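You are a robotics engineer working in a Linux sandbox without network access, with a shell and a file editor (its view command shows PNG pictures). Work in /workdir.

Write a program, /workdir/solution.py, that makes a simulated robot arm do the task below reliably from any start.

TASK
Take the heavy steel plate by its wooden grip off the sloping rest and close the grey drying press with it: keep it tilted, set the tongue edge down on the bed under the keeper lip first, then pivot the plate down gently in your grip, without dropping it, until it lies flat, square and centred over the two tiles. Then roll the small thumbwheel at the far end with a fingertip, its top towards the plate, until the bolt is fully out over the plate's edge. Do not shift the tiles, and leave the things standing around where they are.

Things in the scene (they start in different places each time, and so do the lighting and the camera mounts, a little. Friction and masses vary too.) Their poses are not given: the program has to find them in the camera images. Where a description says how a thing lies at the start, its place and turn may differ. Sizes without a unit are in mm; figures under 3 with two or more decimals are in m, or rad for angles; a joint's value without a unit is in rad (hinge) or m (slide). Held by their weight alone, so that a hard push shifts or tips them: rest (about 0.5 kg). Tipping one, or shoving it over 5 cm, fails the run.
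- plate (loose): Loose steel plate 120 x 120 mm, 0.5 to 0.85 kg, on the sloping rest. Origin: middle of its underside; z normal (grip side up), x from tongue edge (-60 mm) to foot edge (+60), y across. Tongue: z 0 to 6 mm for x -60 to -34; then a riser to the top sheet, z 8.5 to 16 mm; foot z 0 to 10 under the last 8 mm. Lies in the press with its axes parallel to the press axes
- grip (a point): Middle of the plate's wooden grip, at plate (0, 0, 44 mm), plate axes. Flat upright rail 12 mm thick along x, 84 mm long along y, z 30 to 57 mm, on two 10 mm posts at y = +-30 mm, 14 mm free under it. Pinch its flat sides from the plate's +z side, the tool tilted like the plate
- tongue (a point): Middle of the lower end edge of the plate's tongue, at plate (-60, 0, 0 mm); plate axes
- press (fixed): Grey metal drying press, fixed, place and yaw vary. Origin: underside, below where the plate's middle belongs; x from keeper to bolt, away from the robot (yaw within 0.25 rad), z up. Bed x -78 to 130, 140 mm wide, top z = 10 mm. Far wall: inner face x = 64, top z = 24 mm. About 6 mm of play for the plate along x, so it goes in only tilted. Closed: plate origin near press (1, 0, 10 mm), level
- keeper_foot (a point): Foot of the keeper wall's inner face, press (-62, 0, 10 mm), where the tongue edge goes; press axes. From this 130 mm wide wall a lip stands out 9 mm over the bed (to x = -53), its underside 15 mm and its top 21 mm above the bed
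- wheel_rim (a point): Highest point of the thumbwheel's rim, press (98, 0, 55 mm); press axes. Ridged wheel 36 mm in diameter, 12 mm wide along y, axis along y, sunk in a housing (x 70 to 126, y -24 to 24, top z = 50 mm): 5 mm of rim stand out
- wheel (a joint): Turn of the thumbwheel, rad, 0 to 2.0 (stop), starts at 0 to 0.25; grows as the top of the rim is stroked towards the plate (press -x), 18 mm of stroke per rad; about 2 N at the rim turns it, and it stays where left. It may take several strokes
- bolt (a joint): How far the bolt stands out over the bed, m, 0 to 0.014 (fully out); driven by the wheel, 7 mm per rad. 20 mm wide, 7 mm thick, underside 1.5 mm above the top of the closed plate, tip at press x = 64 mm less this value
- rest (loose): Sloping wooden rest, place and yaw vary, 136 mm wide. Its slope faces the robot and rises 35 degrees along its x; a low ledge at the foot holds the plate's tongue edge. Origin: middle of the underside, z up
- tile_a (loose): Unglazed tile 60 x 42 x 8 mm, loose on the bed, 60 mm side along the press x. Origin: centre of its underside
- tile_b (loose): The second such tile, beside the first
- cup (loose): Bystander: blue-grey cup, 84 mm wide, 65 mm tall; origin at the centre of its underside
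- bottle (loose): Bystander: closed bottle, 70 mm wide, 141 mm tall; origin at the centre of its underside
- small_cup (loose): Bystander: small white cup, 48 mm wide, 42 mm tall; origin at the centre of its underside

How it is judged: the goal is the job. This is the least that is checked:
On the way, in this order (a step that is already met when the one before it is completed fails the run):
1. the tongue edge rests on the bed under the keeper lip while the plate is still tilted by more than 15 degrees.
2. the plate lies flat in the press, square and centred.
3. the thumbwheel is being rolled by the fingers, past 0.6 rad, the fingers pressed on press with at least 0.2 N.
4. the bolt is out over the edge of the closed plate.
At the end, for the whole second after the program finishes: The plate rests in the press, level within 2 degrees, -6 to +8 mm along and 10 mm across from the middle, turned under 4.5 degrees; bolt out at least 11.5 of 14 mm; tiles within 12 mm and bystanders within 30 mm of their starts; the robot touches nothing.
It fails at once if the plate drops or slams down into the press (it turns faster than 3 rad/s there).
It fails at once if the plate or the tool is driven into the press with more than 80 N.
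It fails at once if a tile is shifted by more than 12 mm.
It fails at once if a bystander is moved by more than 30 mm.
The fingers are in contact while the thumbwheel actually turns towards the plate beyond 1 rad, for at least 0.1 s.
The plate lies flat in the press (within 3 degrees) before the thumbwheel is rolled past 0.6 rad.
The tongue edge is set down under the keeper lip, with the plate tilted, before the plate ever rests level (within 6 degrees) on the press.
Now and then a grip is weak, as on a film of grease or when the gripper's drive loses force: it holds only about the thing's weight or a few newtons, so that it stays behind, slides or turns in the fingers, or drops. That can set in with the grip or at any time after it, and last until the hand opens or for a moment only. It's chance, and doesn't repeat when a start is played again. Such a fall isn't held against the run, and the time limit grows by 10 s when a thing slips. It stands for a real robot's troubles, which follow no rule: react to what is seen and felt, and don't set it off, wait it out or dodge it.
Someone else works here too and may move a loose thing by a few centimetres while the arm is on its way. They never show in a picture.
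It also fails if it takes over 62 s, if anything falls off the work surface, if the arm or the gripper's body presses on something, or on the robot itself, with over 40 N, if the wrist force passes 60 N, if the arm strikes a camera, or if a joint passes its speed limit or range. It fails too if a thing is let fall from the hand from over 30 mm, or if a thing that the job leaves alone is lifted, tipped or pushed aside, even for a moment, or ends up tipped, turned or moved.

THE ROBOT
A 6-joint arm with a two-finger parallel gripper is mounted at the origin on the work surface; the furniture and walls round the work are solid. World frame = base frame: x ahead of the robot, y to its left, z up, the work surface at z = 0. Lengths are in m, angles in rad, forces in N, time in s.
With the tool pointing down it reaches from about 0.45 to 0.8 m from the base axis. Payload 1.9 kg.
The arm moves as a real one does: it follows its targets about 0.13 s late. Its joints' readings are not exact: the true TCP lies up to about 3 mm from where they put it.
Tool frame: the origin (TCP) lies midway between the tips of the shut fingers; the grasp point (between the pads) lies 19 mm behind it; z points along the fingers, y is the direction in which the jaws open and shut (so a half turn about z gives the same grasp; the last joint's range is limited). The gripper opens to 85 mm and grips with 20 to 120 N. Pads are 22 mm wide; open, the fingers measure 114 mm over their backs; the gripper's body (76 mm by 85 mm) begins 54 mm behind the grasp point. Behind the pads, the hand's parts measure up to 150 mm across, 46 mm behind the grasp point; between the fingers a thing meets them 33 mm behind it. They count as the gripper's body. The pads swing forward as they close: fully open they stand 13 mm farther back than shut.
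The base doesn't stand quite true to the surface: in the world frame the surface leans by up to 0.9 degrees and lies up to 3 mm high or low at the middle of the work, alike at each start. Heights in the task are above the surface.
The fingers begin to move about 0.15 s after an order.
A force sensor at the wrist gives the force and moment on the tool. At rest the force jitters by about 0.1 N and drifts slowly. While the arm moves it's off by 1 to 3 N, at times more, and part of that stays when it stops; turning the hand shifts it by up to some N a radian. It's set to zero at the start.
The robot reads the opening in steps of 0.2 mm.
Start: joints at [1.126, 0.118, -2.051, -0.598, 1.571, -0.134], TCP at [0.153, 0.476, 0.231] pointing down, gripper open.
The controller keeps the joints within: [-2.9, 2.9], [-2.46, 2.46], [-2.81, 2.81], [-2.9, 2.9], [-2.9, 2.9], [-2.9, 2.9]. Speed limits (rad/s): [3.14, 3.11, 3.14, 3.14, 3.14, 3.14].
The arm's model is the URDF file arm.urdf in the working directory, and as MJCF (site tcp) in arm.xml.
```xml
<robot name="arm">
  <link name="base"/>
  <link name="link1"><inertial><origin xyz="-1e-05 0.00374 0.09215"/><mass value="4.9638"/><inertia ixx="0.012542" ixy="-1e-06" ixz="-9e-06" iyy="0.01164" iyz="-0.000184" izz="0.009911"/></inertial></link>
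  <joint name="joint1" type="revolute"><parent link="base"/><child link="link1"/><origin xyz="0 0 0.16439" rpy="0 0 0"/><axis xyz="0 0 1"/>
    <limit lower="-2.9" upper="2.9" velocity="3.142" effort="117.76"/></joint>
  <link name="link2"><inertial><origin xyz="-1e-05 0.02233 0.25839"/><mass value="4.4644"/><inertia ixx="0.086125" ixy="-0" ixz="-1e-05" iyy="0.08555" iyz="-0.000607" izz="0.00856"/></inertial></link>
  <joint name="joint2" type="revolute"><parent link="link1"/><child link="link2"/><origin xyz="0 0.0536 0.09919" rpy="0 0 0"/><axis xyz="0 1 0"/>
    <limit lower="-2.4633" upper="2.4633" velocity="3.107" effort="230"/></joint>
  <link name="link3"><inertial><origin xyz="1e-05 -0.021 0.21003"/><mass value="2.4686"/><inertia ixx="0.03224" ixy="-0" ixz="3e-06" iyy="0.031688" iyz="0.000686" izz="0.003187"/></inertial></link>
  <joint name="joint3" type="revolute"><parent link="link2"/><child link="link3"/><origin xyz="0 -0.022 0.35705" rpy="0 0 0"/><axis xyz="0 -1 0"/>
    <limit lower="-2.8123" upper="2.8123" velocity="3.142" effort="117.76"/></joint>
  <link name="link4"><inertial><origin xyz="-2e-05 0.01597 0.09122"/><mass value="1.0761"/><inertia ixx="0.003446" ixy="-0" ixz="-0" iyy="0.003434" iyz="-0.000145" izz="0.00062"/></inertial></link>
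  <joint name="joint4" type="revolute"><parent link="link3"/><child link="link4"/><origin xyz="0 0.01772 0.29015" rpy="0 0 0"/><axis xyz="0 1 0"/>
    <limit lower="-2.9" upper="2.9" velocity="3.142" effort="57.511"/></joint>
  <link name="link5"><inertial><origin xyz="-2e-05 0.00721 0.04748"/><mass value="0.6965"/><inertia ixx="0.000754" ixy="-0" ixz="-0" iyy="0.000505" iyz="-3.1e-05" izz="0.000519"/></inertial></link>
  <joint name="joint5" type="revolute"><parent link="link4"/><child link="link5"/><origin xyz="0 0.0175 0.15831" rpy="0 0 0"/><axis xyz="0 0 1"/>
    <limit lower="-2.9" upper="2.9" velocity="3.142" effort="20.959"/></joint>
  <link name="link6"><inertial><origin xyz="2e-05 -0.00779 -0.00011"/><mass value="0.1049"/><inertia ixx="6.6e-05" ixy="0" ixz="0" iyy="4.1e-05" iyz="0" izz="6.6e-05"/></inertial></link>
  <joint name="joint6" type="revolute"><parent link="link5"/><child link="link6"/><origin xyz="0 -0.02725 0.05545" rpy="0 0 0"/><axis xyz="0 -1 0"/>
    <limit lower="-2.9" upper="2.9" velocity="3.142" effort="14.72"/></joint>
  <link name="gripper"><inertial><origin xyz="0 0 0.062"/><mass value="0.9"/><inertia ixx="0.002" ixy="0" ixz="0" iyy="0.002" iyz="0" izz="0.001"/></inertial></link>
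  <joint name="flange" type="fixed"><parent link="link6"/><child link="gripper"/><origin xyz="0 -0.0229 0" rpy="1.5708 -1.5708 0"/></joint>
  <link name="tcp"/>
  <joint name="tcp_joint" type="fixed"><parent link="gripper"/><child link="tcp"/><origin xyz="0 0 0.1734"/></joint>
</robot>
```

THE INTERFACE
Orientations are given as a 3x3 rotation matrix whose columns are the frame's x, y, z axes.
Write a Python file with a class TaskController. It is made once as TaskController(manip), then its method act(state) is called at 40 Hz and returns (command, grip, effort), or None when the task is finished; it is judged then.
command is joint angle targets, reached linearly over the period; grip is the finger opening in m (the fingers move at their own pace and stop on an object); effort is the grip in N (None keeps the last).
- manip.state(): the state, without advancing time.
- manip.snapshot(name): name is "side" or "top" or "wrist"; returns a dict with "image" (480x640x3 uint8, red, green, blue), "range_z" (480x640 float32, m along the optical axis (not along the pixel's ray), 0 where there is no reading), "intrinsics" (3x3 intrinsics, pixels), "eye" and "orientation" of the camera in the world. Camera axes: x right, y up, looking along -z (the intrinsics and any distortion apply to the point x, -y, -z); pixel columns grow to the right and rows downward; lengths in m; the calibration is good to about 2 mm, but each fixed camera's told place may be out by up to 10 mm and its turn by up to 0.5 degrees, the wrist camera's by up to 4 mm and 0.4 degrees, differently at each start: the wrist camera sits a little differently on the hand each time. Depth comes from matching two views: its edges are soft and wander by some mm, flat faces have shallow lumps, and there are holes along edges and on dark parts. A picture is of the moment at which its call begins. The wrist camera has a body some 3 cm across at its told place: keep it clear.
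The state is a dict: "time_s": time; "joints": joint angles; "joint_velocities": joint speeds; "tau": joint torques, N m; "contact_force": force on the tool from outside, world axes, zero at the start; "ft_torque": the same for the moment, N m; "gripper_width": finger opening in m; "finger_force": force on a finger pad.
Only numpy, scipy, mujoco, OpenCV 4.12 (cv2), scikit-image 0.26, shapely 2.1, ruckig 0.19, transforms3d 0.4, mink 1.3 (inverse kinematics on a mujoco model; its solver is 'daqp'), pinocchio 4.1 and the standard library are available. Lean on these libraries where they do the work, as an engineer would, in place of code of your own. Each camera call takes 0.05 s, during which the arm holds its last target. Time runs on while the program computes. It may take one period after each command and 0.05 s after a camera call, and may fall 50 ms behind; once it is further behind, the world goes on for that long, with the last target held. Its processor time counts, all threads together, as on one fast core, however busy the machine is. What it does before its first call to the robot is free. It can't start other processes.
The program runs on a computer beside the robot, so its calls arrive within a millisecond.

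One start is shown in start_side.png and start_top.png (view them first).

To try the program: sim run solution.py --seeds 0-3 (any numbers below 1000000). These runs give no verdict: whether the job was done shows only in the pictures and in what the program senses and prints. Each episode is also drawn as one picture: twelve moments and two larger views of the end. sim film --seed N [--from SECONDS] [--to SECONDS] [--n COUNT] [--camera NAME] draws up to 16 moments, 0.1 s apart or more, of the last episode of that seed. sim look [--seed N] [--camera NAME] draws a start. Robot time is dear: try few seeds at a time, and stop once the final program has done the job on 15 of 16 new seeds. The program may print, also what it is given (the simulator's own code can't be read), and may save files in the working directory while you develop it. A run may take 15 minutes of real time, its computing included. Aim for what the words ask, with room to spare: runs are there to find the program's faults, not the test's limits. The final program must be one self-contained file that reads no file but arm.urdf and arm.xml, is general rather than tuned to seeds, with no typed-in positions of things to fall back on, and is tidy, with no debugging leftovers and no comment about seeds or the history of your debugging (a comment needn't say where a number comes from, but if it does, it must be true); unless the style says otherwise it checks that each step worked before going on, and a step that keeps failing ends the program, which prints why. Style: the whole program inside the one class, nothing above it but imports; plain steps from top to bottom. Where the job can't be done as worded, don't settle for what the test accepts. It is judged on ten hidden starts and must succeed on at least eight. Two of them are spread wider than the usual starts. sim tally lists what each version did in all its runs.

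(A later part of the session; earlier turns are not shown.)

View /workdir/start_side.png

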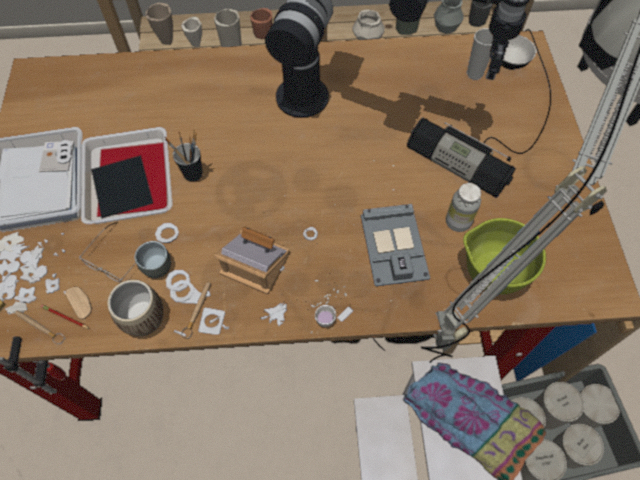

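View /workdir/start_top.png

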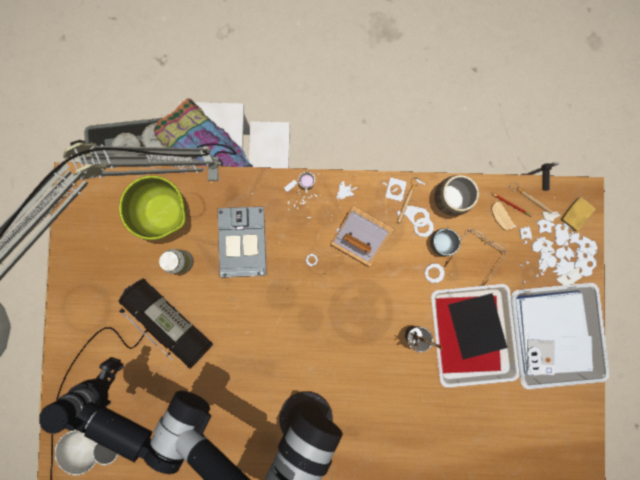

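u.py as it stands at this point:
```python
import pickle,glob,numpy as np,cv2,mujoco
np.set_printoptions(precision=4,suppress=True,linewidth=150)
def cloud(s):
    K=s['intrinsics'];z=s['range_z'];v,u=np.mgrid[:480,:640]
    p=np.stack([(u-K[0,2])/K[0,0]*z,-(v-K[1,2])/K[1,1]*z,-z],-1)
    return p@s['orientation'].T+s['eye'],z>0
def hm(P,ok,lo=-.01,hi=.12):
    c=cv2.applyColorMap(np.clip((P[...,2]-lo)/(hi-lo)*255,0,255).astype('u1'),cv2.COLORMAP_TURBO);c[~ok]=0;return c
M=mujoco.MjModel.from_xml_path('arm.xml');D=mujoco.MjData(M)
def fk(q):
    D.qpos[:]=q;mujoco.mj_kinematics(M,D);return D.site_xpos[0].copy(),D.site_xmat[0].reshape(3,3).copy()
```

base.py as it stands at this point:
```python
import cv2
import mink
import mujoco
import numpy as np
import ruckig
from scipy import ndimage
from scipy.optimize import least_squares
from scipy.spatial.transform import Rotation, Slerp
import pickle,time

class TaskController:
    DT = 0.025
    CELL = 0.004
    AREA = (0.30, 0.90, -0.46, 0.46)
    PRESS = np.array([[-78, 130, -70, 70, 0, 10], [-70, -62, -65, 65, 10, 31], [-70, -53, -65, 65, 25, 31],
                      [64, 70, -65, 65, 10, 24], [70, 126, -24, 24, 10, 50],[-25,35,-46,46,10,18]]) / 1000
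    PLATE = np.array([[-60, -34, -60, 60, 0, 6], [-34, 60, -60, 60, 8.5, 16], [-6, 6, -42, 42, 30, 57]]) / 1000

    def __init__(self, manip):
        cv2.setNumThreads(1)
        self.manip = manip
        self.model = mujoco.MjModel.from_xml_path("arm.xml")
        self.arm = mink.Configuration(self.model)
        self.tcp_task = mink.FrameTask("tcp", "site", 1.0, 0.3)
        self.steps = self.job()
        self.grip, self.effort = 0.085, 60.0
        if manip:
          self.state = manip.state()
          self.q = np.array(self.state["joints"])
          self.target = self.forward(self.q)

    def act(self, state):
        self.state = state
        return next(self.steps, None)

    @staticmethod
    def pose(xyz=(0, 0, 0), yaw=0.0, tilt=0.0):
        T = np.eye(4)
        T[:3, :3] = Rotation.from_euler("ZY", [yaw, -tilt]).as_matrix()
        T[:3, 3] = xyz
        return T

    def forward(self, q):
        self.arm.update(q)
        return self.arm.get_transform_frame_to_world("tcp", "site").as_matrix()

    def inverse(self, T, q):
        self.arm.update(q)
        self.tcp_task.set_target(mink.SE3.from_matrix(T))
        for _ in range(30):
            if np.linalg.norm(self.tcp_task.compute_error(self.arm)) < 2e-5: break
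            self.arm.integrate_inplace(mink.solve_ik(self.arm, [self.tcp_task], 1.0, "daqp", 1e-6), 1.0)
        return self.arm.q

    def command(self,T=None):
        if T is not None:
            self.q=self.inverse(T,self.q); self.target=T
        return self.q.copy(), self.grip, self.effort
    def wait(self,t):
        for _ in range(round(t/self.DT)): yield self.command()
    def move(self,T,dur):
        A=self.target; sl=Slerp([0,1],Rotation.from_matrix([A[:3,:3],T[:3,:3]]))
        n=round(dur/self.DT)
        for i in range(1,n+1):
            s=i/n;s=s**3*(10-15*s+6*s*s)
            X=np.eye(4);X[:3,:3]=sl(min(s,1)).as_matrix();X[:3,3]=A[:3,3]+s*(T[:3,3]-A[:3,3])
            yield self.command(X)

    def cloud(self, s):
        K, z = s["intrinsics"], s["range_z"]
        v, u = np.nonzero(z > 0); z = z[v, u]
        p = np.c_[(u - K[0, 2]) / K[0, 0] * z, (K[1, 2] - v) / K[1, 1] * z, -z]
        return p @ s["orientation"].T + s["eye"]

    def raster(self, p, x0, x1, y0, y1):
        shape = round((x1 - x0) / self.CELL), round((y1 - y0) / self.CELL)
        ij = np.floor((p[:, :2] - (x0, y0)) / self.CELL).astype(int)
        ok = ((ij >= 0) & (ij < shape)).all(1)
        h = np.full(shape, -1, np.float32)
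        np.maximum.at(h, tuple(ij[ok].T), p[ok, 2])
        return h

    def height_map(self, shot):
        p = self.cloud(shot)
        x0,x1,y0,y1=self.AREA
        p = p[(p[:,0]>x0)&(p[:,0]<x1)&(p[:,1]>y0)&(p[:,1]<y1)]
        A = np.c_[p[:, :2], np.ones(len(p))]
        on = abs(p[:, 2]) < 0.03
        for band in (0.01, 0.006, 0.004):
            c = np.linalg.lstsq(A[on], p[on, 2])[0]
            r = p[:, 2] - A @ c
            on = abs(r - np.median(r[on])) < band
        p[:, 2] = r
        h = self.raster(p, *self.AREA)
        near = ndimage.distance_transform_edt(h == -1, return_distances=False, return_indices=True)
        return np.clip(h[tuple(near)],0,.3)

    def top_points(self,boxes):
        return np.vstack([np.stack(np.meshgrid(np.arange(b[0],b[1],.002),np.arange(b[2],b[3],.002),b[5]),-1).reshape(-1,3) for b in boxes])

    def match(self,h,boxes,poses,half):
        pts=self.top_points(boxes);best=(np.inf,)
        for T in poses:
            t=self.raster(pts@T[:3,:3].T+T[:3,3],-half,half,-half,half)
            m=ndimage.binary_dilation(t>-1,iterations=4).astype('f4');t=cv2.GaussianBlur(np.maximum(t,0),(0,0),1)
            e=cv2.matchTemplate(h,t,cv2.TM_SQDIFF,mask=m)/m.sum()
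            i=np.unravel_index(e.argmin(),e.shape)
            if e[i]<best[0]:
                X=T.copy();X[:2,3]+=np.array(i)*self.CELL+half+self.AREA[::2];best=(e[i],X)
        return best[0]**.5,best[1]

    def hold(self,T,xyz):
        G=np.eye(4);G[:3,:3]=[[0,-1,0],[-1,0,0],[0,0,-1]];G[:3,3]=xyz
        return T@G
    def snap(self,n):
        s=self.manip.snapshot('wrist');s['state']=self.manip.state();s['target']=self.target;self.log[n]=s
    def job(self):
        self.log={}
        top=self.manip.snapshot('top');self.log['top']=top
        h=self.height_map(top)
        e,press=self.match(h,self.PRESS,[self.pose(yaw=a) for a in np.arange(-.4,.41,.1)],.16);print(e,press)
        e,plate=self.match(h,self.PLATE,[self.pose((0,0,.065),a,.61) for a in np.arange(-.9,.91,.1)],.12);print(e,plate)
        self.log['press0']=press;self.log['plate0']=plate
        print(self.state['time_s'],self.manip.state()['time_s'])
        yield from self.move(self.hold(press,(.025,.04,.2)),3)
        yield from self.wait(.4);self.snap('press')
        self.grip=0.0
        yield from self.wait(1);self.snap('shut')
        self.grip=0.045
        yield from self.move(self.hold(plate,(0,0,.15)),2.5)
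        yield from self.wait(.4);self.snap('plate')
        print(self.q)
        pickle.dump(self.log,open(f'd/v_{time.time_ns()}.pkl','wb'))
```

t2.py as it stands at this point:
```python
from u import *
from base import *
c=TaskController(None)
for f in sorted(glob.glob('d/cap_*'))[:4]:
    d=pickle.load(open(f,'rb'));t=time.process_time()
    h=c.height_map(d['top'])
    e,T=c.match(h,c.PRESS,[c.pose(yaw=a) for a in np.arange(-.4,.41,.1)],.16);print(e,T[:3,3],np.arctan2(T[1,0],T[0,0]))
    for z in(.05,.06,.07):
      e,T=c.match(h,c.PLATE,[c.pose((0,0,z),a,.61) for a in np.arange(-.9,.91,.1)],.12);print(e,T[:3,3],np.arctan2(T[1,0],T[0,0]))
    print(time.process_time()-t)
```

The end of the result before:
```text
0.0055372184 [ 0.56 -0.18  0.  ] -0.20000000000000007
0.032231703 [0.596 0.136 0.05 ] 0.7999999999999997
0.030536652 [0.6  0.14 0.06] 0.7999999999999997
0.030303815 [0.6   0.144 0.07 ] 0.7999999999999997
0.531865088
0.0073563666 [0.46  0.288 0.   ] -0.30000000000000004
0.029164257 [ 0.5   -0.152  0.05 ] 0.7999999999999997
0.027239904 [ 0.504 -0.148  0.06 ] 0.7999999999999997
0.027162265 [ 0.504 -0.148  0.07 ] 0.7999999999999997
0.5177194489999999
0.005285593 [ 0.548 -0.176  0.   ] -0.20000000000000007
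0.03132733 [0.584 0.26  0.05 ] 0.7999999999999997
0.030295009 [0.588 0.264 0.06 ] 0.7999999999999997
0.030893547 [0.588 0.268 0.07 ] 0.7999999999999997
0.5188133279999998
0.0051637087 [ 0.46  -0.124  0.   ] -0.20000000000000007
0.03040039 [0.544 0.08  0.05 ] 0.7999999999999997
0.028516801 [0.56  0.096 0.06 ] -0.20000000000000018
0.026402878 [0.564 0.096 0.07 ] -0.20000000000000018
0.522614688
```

```bash
cd /workdir; sed -i 's/def match(self,h,boxes,poses,half):/def match(self,h,boxes,poses,half,rim=4):/; s/m=ndimage.binary_dilation(t>-1,iterations=4).astype(.f4.);t=cv2.GaussianBlur(np.maximum(t,0),(0,0),1)/m=cv2.dilate((t>-1).astype("f4"),np.ones((2*rim+1,)*2));t=cv2.GaussianBlur(np.maximum(t,0),(0,0),1) if rim else t/; s/.91,.1)\],.12)/.91,.1)],.12,0)/' base.py; sed -i 's/.91,.1)\],.12)/.91,.1)],.12,0)/; s/(.05,.06,.07)/(.05,.06,.07,.08)/' t2.py; python t2.py
```

```text
0.005406124 [ 0.56 -0.18  0.  ] -0.20000000000000007
0.018997753 [0.592 0.156 0.05 ] -2.220446049250313e-16
0.013072496 [0.596 0.156 0.06 ] -2.220446049250313e-16
0.012968274 [0.596 0.156 0.07 ] -2.220446049250313e-16
0.018246422 [0.6   0.156 0.08 ] -2.220446049250313e-16
0.5704733180000001
0.0070885126 [0.46  0.288 0.   ] -0.30000000000000004
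0.01734608 [ 0.504 -0.128  0.05 ] -0.5000000000000002
0.012905563 [ 0.504 -0.128  0.06 ] -0.5000000000000002
0.013823316 [ 0.508 -0.128  0.07 ] -0.5000000000000002
0.019889921 [ 0.512 -0.128  0.08 ] -0.5000000000000002
0.5585920280000001
0.0051836115 [ 0.548 -0.176  0.   ] -0.20000000000000007
0.016851535 [0.588 0.28  0.05 ] -0.20000000000000018
0.012623493 [0.588 0.276 0.06 ] -0.20000000000000018
0.014684495 [0.592 0.276 0.07 ] -0.20000000000000018
0.020711228 [0.592 0.276 0.08 ] -0.10000000000000021
0.5515071360000001
0.005024055 [ 0.46  -0.124  0.   ] -0.20000000000000007
0.01745295 [0.548 0.1   0.05 ] -0.20000000000000018
0.012952351 [0.552 0.096 0.06 ] -0.10000000000000021
0.013049855 [0.552 0.096 0.07 ] -0.10000000000000021
0.018549606 [0.556 0.096 0.08 ] -0.10000000000000021
0.5547276490000002
```

```bash
cd /workdir; for s in 0 1 2; do sim run base.py --seeds $s; done; python -c "
from u import *
rows=[]
for f in sorted(glob.glob('d/v_*'))[:1]:
    d=pickle.load(open(f,'rb'))
    for n in('press','shut','plate'):
        w=d[n];P,ok=cloud(w);rows.append(np.hstack([w['image'][...,::-1],hm(P,ok,0,.06 if n=='press' else .13)]))
cv2.imwrite('m.png',np.vstack(rows))"
```

View /workdir/m.png

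```text
seed 0: ran (8.87 s, 0.07 s of it while the program computed)
  peaks (forces smoothed over 0.04 s; joint_speed as a share of its limit): {'wrist_N': 0.66, 'joint_speed': 0.39}
  printed:
    0.005421171 [[ 0.98006658  0.19866933  0.          0.56      ]
     [-0.19866933  0.98006658 -0.         -0.18      ]
     [-0.          0.          1.          0.        ]
     [ 0.          0.          0.          1.        ]]
    0.011951059 [[ 8.19648018e-01  2.22044605e-16 -5.72867460e-01  5.96000000e-01]
     [-1.81998420e-16  1.00000000e+00  1.27202129e-16  1.56000000e-01]
     [ 5.72867460e-01  0.00000000e+00  8.19648018e-01  6.50000000e-02]
     [ 0.00000000e+00  0.00000000e+00  0.00000000e+00  1.00000000e+00]]
    0.0 0.125
    [ 0.22504133  0.6812956  -2.44079985 -2.14935146  1.44261332  1.75627213]
seed 0 drawn, picture: /workdir/pics/film_5_0.png
1 run
seed 1: ran (8.86 s, 0.06 s of it while the program computed)
  peaks (forces smoothed over 0.04 s; joint_speed as a share of its limit): {'wrist_N': 0.44, 'joint_speed': 0.53}
  printed:
    0.007166952 [[ 0.95533649  0.29552021  0.          0.46      ]
     [-0.29552021  0.95533649 -0.          0.288     ]
     [-0.          0.          1.          0.        ]
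     [ 0.          0.          0.          1.        ]]
    0.012777049 [[ 7.19308807e-01  4.79425539e-01 -5.02738493e-01  5.08000000e-01]
     [-3.92960192e-01  8.77582562e-01  2.74647291e-01 -1.28000000e-01]
     [ 5.72867460e-01  2.77555756e-17  8.19648018e-01  6.50000000e-02]
     [ 0.00000000e+00  0.00000000e+00  0.00000000e+00  1.00000000e+00]]
    0.0 0.1083
    [-0.28872212  0.77838488 -2.76324709 -2.57030876  1.45037195  1.74481083]
seed 1 drawn, picture: /workdir/pics/film_6_1.png
1 run
seed 2: ran (8.87 s, 0.07 s of it while the program computed)
  peaks (forces smoothed over 0.04 s; joint_speed as a share of its limit): {'wrist_N': 0.65, 'joint_speed': 0.37}
  printed:
    0.005197772 [[ 0.98006658  0.19866933  0.          0.548     ]
     [-0.19866933  0.98006658 -0.         -0.176     ]
     [-0.          0.          1.          0.        ]
     [ 0.          0.          0.          1.        ]]
    0.013163946 [[ 0.80330963  0.19866933 -0.56144825  0.588     ]
     [-0.16283892  0.98006658  0.11381119  0.276     ]
     [ 0.57286746  0.          0.81964802  0.065     ]
     [ 0.          0.          0.          1.        ]]
    0.0 0.1167
    [ 0.56429851  0.63315238 -2.20078684 -1.73039737  1.16316438  2.23679915]
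seed 2 drawn, picture: /workdir/pics/film_7_2.png
1 run
```

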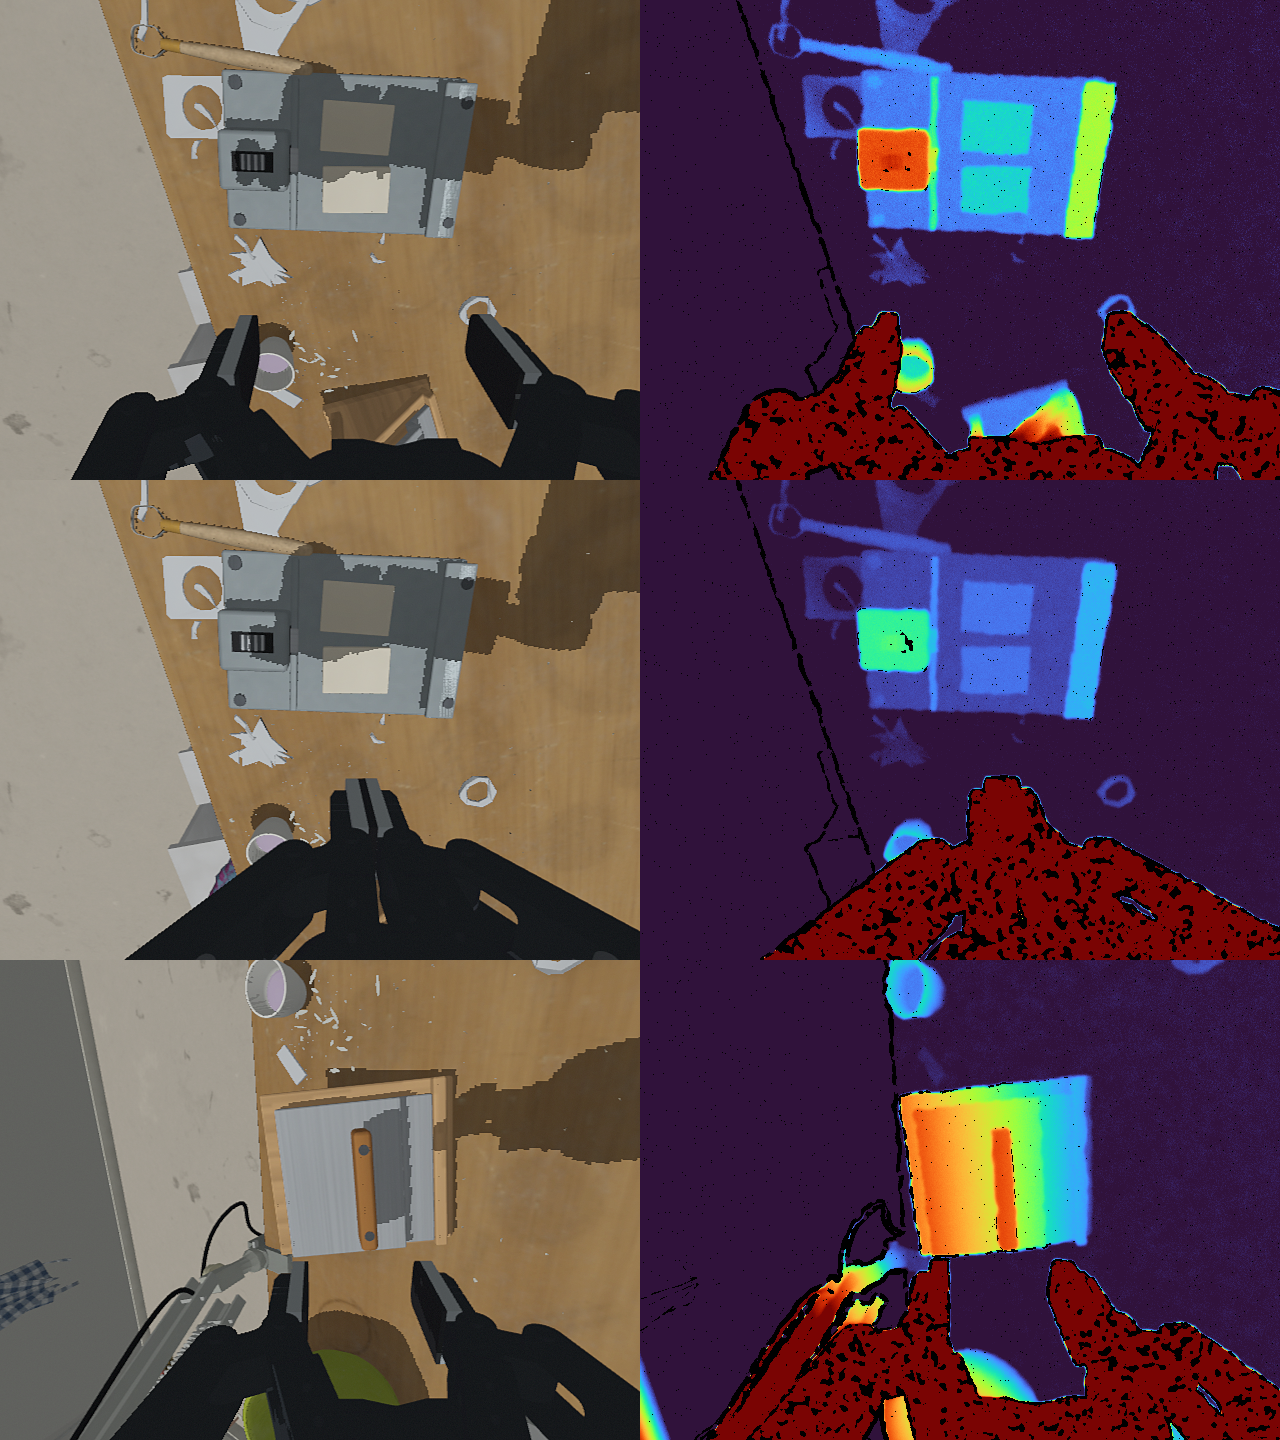

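```bash
cd /workdir; for s in $(seq 100 129); do sim look --seed $s --camera top >/dev/null; done; python -c "
import cv2,numpy as np
ims=[cv2.imread(f'pics/look_{i}.png')[150:420,110:490] for i in range(100,130)]
cv2.imwrite('m.png',np.vstack([np.hstack(ims[i:i+5]) for i in range(0,30,5)]))"
```

View /workdir/m.png

View /workdir/pics/film_6_1.png

```text
[ WARN:0@0.007] global loadsave.cpp:275 findDecoder imread_('pics/look_100.png'): can't open/read file: check file path/integrity
Traceback (most recent call last):
  File "<string>", line 3, in <module>
    ims=[cv2.imread(f'pics/look_{i}.png')[150:420,110:490] for i in range(100,130)]
         ~~~~~~~~~~~~~~~~~~~~~~~~~~~~~~~~^^^^^^^^^^^^^^^^^
TypeError: 'NoneType' object is not subscriptable
```

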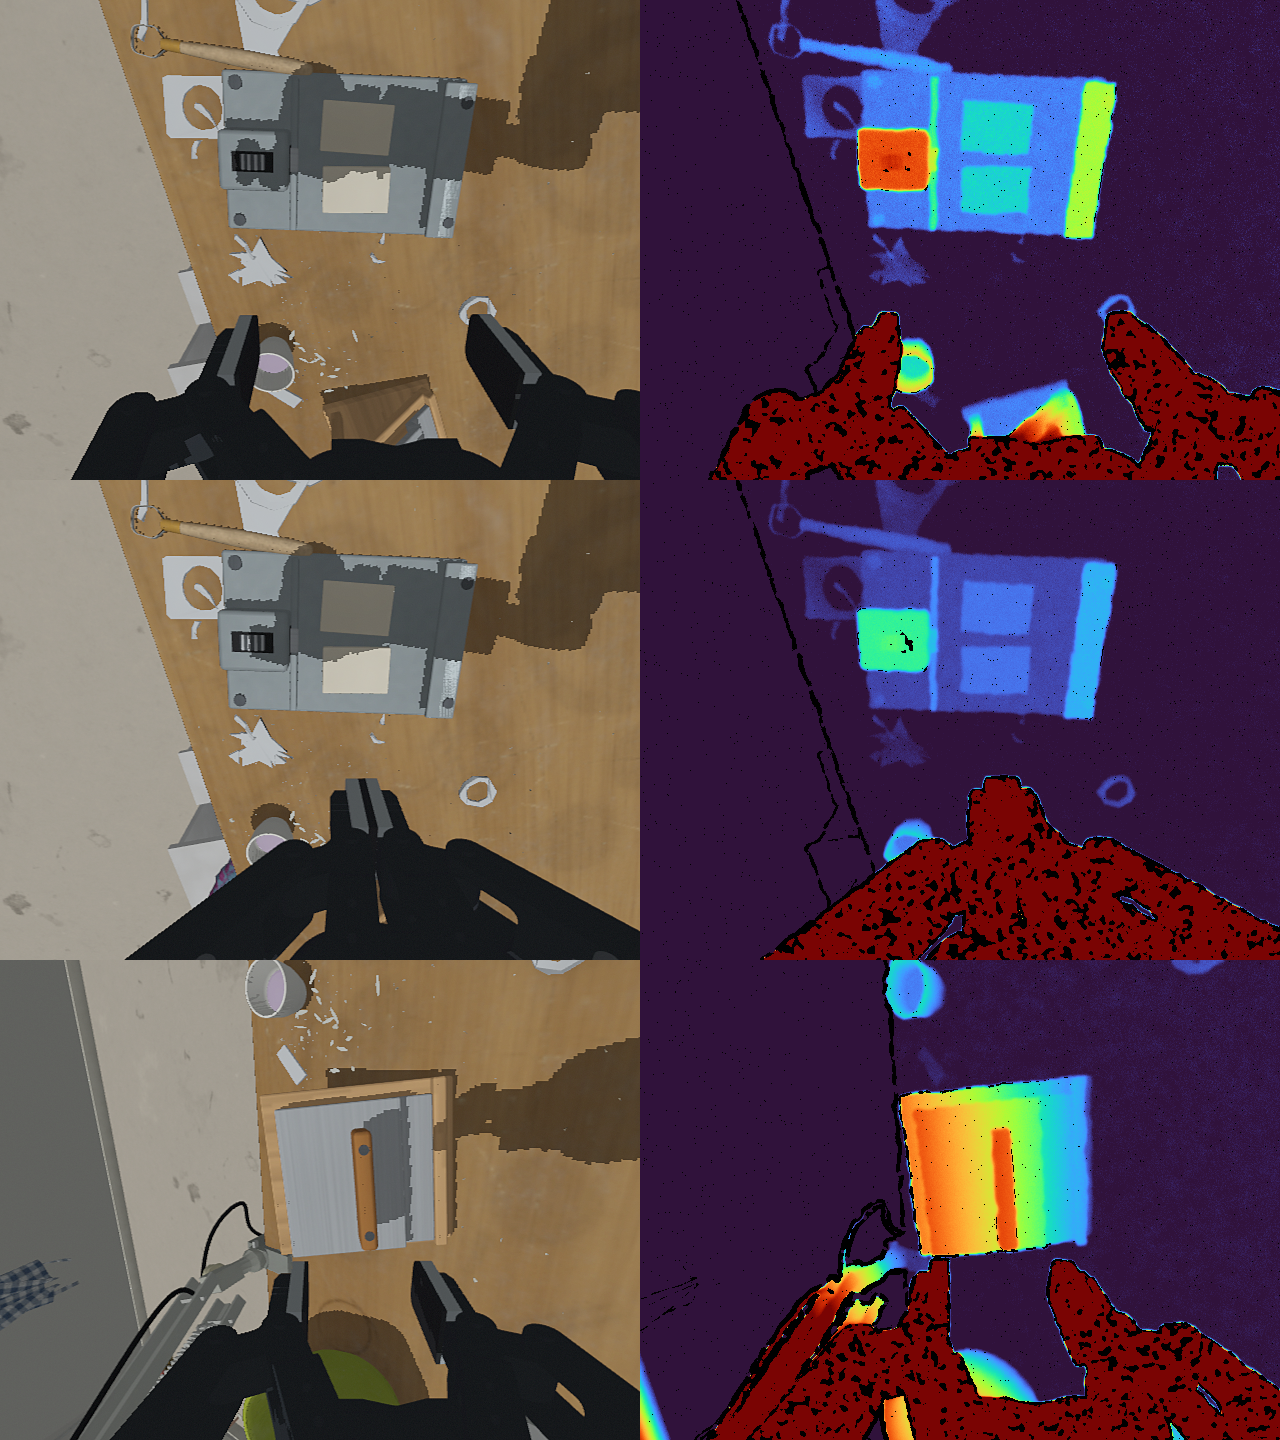

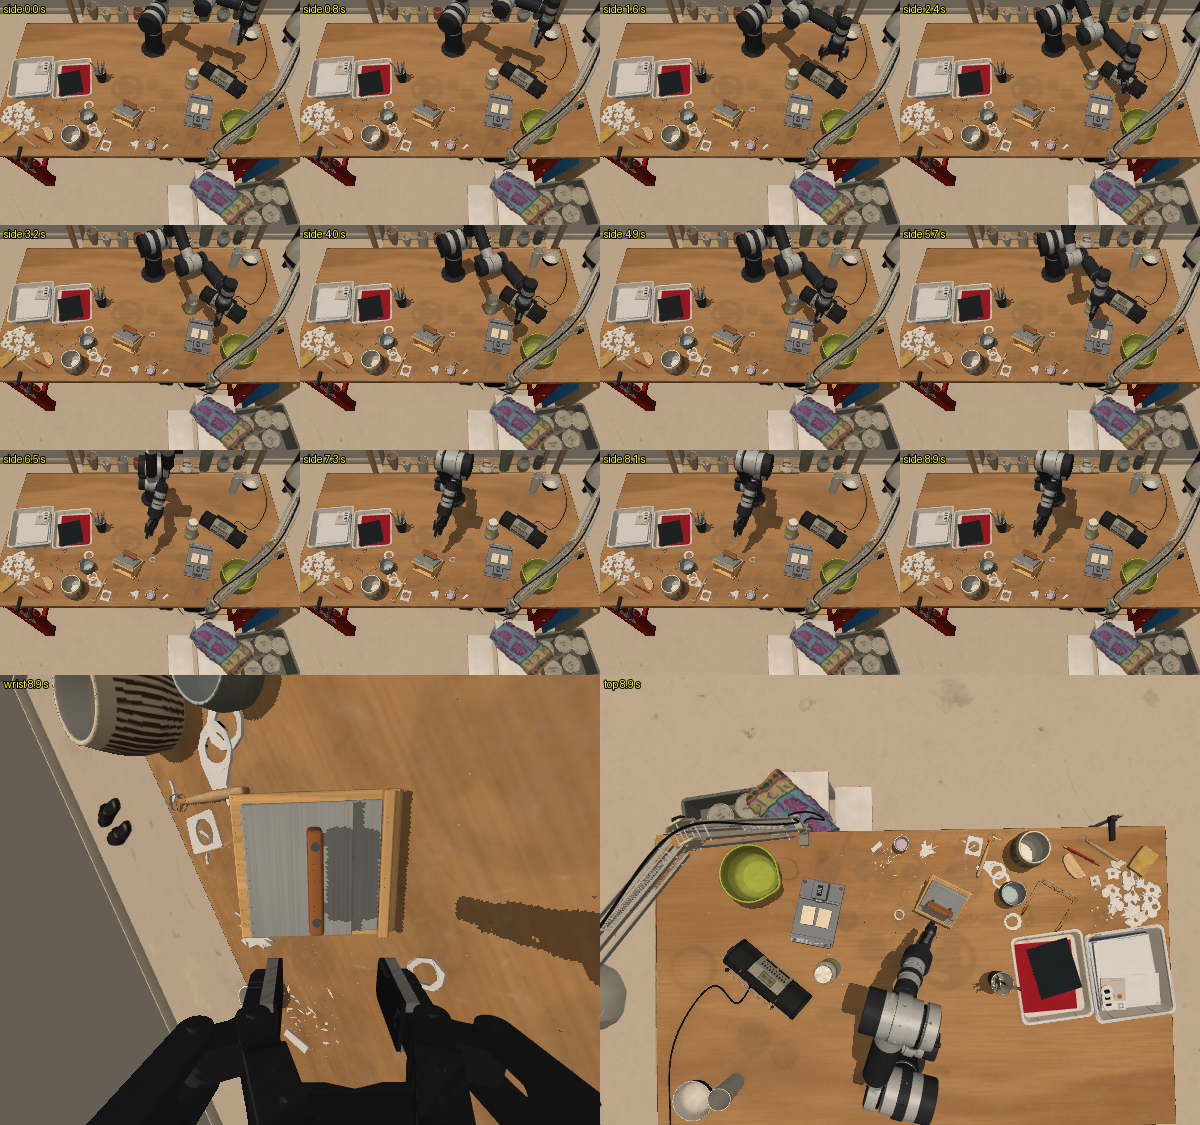

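```bash
cd /workdir; ls -t pics | head -40 | tr '\n' ' '; python -c "
import cv2,numpy as np,glob,os
f=sorted(glob.glob('pics/look_*'),key=os.path.getmtime)[-30:]
ims=[cv2.imread(i)[150:420,110:490].copy() for i in f]
for i,m in enumerate(ims): cv2.putText(m,str(100+i),(300,260),0,.7,(255,255,255),2)
cv2.imwrite('m.png',np.vstack([np.hstack(ims[i:i+5]) for i in range(0,30,5)]))"
```

View /workdir/m.png

```text
look_36.png look_35.png look_34.png look_33.png look_32.png look_31.png look_30.png look_29.png look_28.png look_27.png look_26.png look_25.png look_24.png look_23.png look_22.png look_21.png look_20.png look_19.png look_18.png look_17.png look_16.png look_15.png look_14.png look_13.png look_12.png look_11.png look_10.png look_9.png look_8.png look_7.png film_7_2.png film_6_1.png film_5_0.png look_6.png look_5.png look_4.png look_3.png look_2.png look_1.png
```

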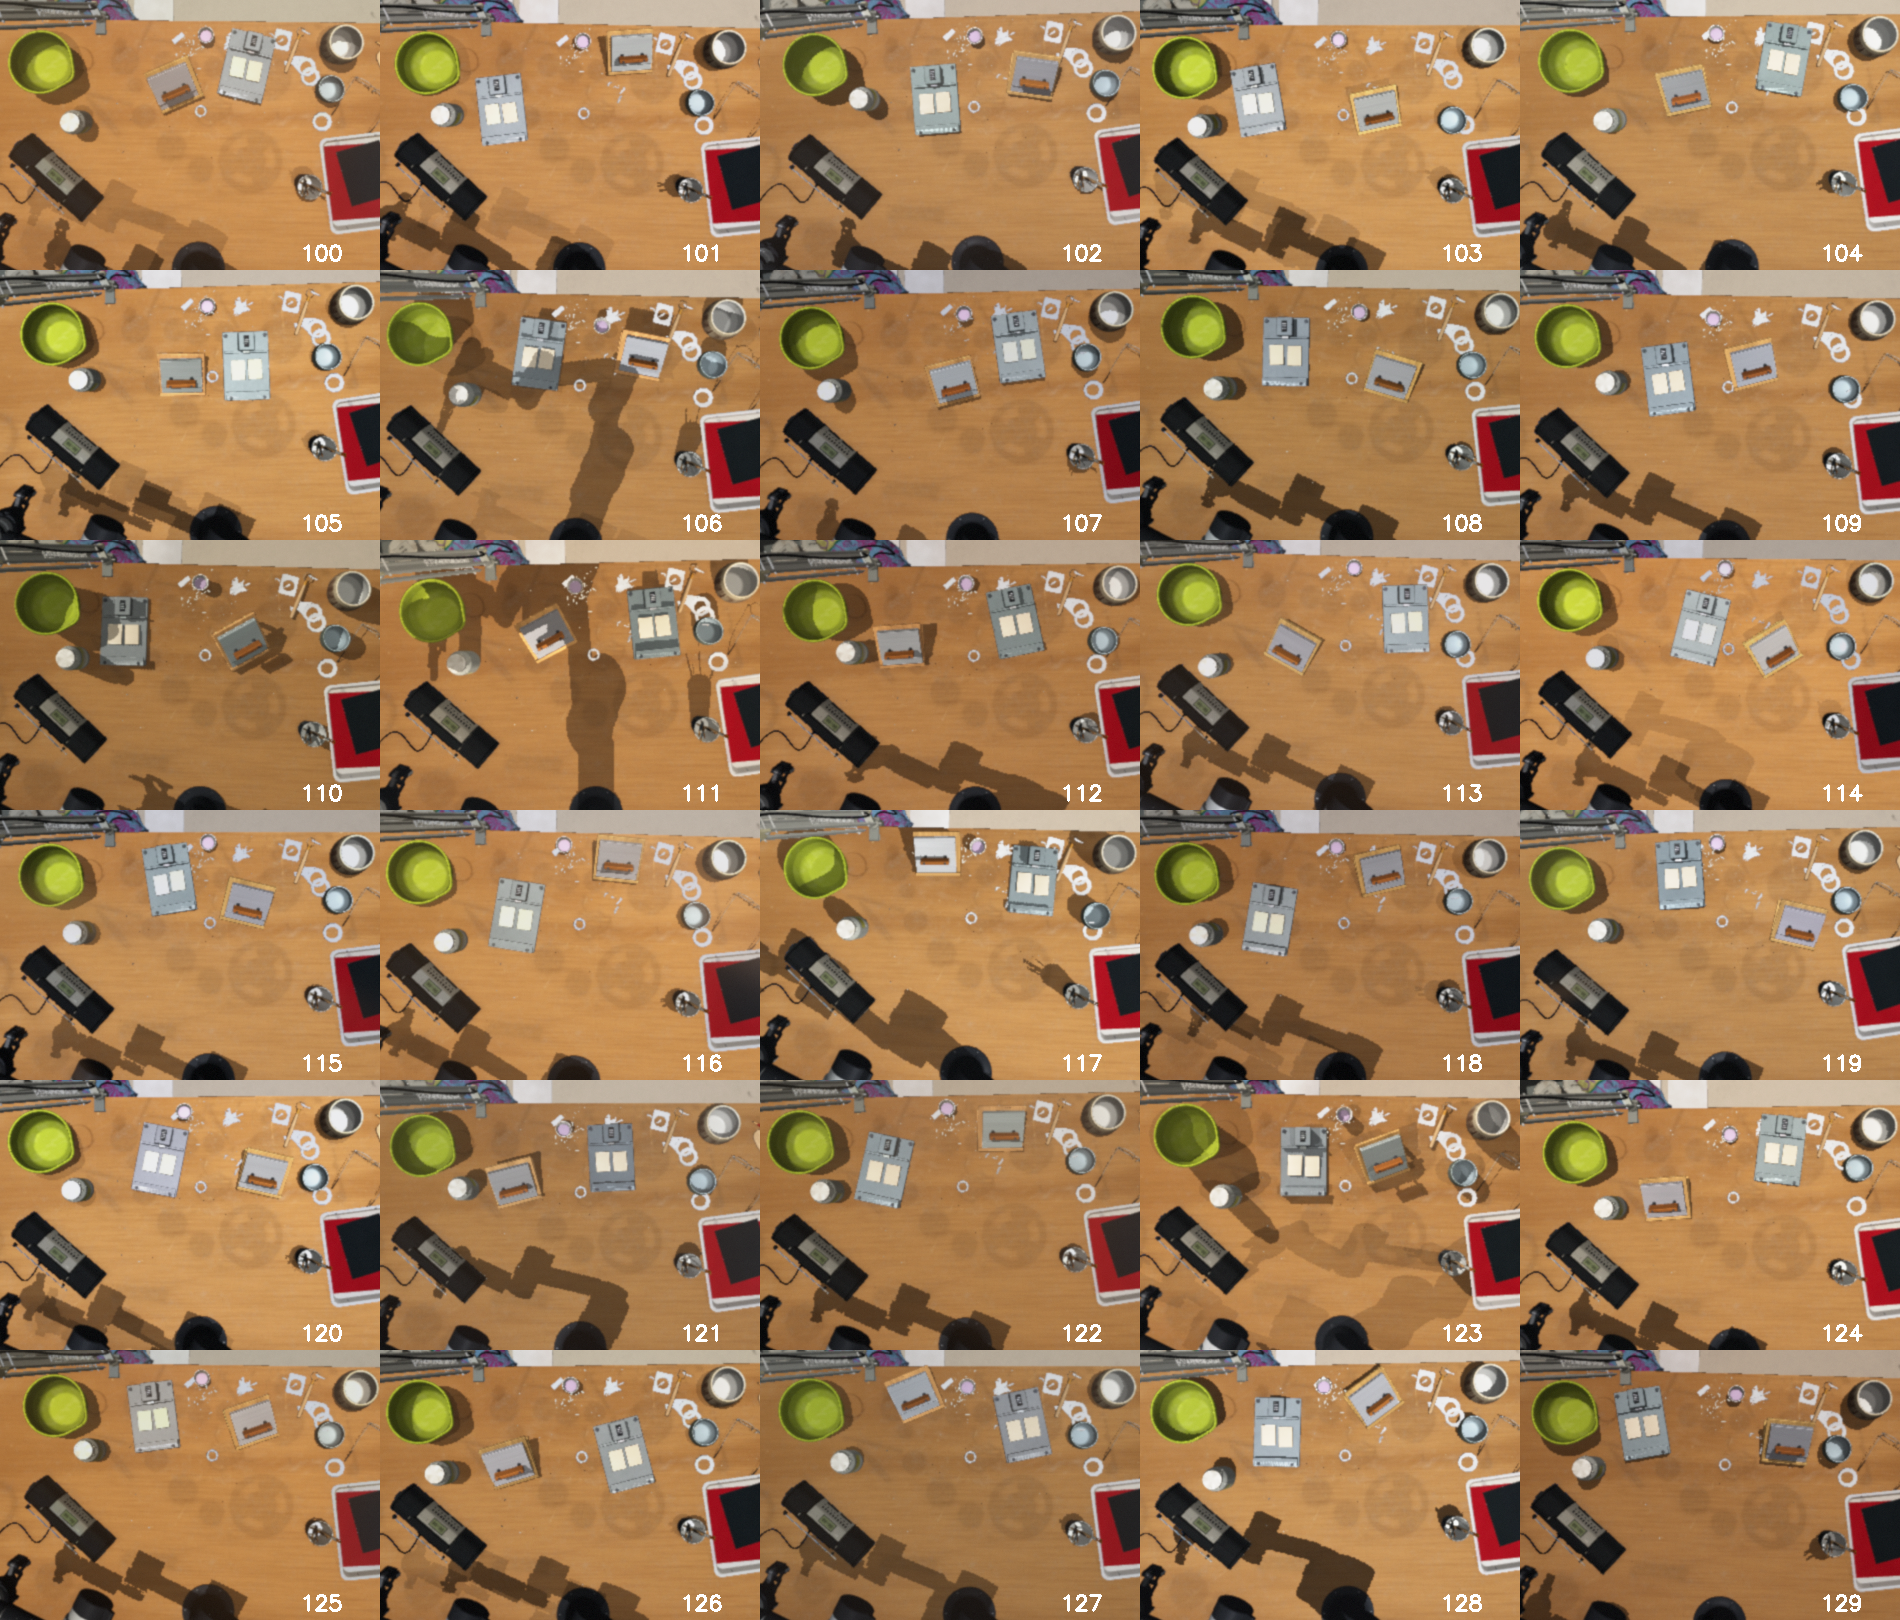

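```bash
cd /workdir; cat > t3.py <<'E'
from u import *
from base import *
c=TaskController(None)
def sdf(boxes,p):
    lo,hi=boxes[:,::2],boxes[:,1::2]
    d=np.maximum(lo-p[:,None],p[:,None]-hi)
    return (np.linalg.norm(np.maximum(d,0),axis=2)+np.minimum(d.max(2),0)).min(1)
def nudge(x):
    T=np.eye(4);T[:3,:3]=Rotation.from_rotvec(x[3:]*10).as_matrix();T[:3,3]=x[:3];return T
def loc(T,p): return (p-T[:3,3])@T[:3,:3]
def fit(boxes,P,T,floor):
    for gate,scale in((.02,.005),(.008,.002),(.003,.001)):
        p=loc(T,P);p=p[(abs(p)<.15).all(1)&(p[:,2]>floor)][::5];p=p[sdf(boxes,p)<gate]
        x=least_squares(lambda x:sdf(boxes,loc(nudge(x),p)),np.zeros(6),loss='cauchy',f_scale=scale,x_scale=.001,max_nfev=12).x
        T=T@nudge(x)
    return T
def ortho(w,T,z,lo,hi):
    P,ok=cloud(w);p=loc(T,P[ok]);col=w['image'][ok][:,::-1]
    k=(p[:,2]<.065)&(p[:,2]>-.02);p=p[k];col=col[k];o=np.argsort(p[:,2]);p=p[o];col=col[o]
    A=np.zeros((500,700,3),'u1');B=A.copy()
    h=cv2.applyColorMap(np.clip((p[:,2]-lo)/(hi-lo)*255,0,255).astype('u1')[:,None],cv2.COLORMAP_TURBO)[:,0]
    for a in(-1,0,1):
      for b in(-1,0,1):
        u=np.round(p[:,0]*3000+280+a).astype(int);v=np.round(250-p[:,1]*3000+b).astype(int);k=(u>=0)&(u<700)&(v>=0)&(v<500)
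        A[v[k],u[k]]=col[k];B[v[k],u[k]]=h[k]
    for b in z:
        for I in(A,B):cv2.rectangle(I,(int(b[0]*3000+280),int(250-b[2]*3000)),(int(b[1]*3000+280),int(250-b[3]*3000)),(255,0,255))
    return np.hstack([A,B])
if __name__=='__main__':
  rows=[]
  for f in sorted(glob.glob('d/v_*')):
    d=pickle.load(open(f,'rb'));t=time.process_time()
    T=fit(c.PRESS[:5],c.cloud(d['press']),d['press0'],.004);print(T[:3,3],Rotation.from_matrix(T[:3,:3]).as_euler('ZYX',degrees=True))
    T2=fit(c.PRESS[:5],c.cloud(d['shut']),d['press0'],.004);print(T2[:3,3],Rotation.from_matrix(T2[:3,:3]).as_euler('ZYX',degrees=True))
    U=fit(c.PLATE,c.cloud(d['plate']),d['plate0'],.003);print(U[:3,3],Rotation.from_matrix(U[:3,:3]).as_euler('ZYX',degrees=True),time.process_time()-t)
    rows.append(np.hstack([ortho(d['press'],T,c.PRESS[:5],0,.06),ortho(d['plate'],U,c.PLATE,-.005,.06)[:,np.r_[50:520,750:1220]]]))
  cv2.imwrite('m.png',np.vstack(rows))
E
python t3.py
```

View /workdir/m.png

```text
[ 0.5556 -0.1804 -0.0005] [-13.5951   0.1295  -0.0475]
[ 0.5555 -0.1805 -0.0005] [-13.5248   0.1378  -0.0415]
[0.5815 0.1552 0.0585] [  7.0632 -34.7307  -0.2809] 6.76424667
[0.4619 0.2678 0.0014] [-12.1829   0.4573   0.0743]
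[0.4617 0.2677 0.0014] [-12.1539   0.4458   0.0884]
[ 0.5073 -0.1376  0.0682] [-27.1334 -34.5933  -0.0349] 6.6222198720000005
[ 0.5392 -0.1771 -0.001 ] [-11.7489   0.6788  -0.0656]
[ 0.5394 -0.1771 -0.001 ] [-11.765    0.6522  -0.1183]
[0.5779 0.2715 0.0571] [ -8.3713 -34.1689  -0.3637] 6.268880884
```

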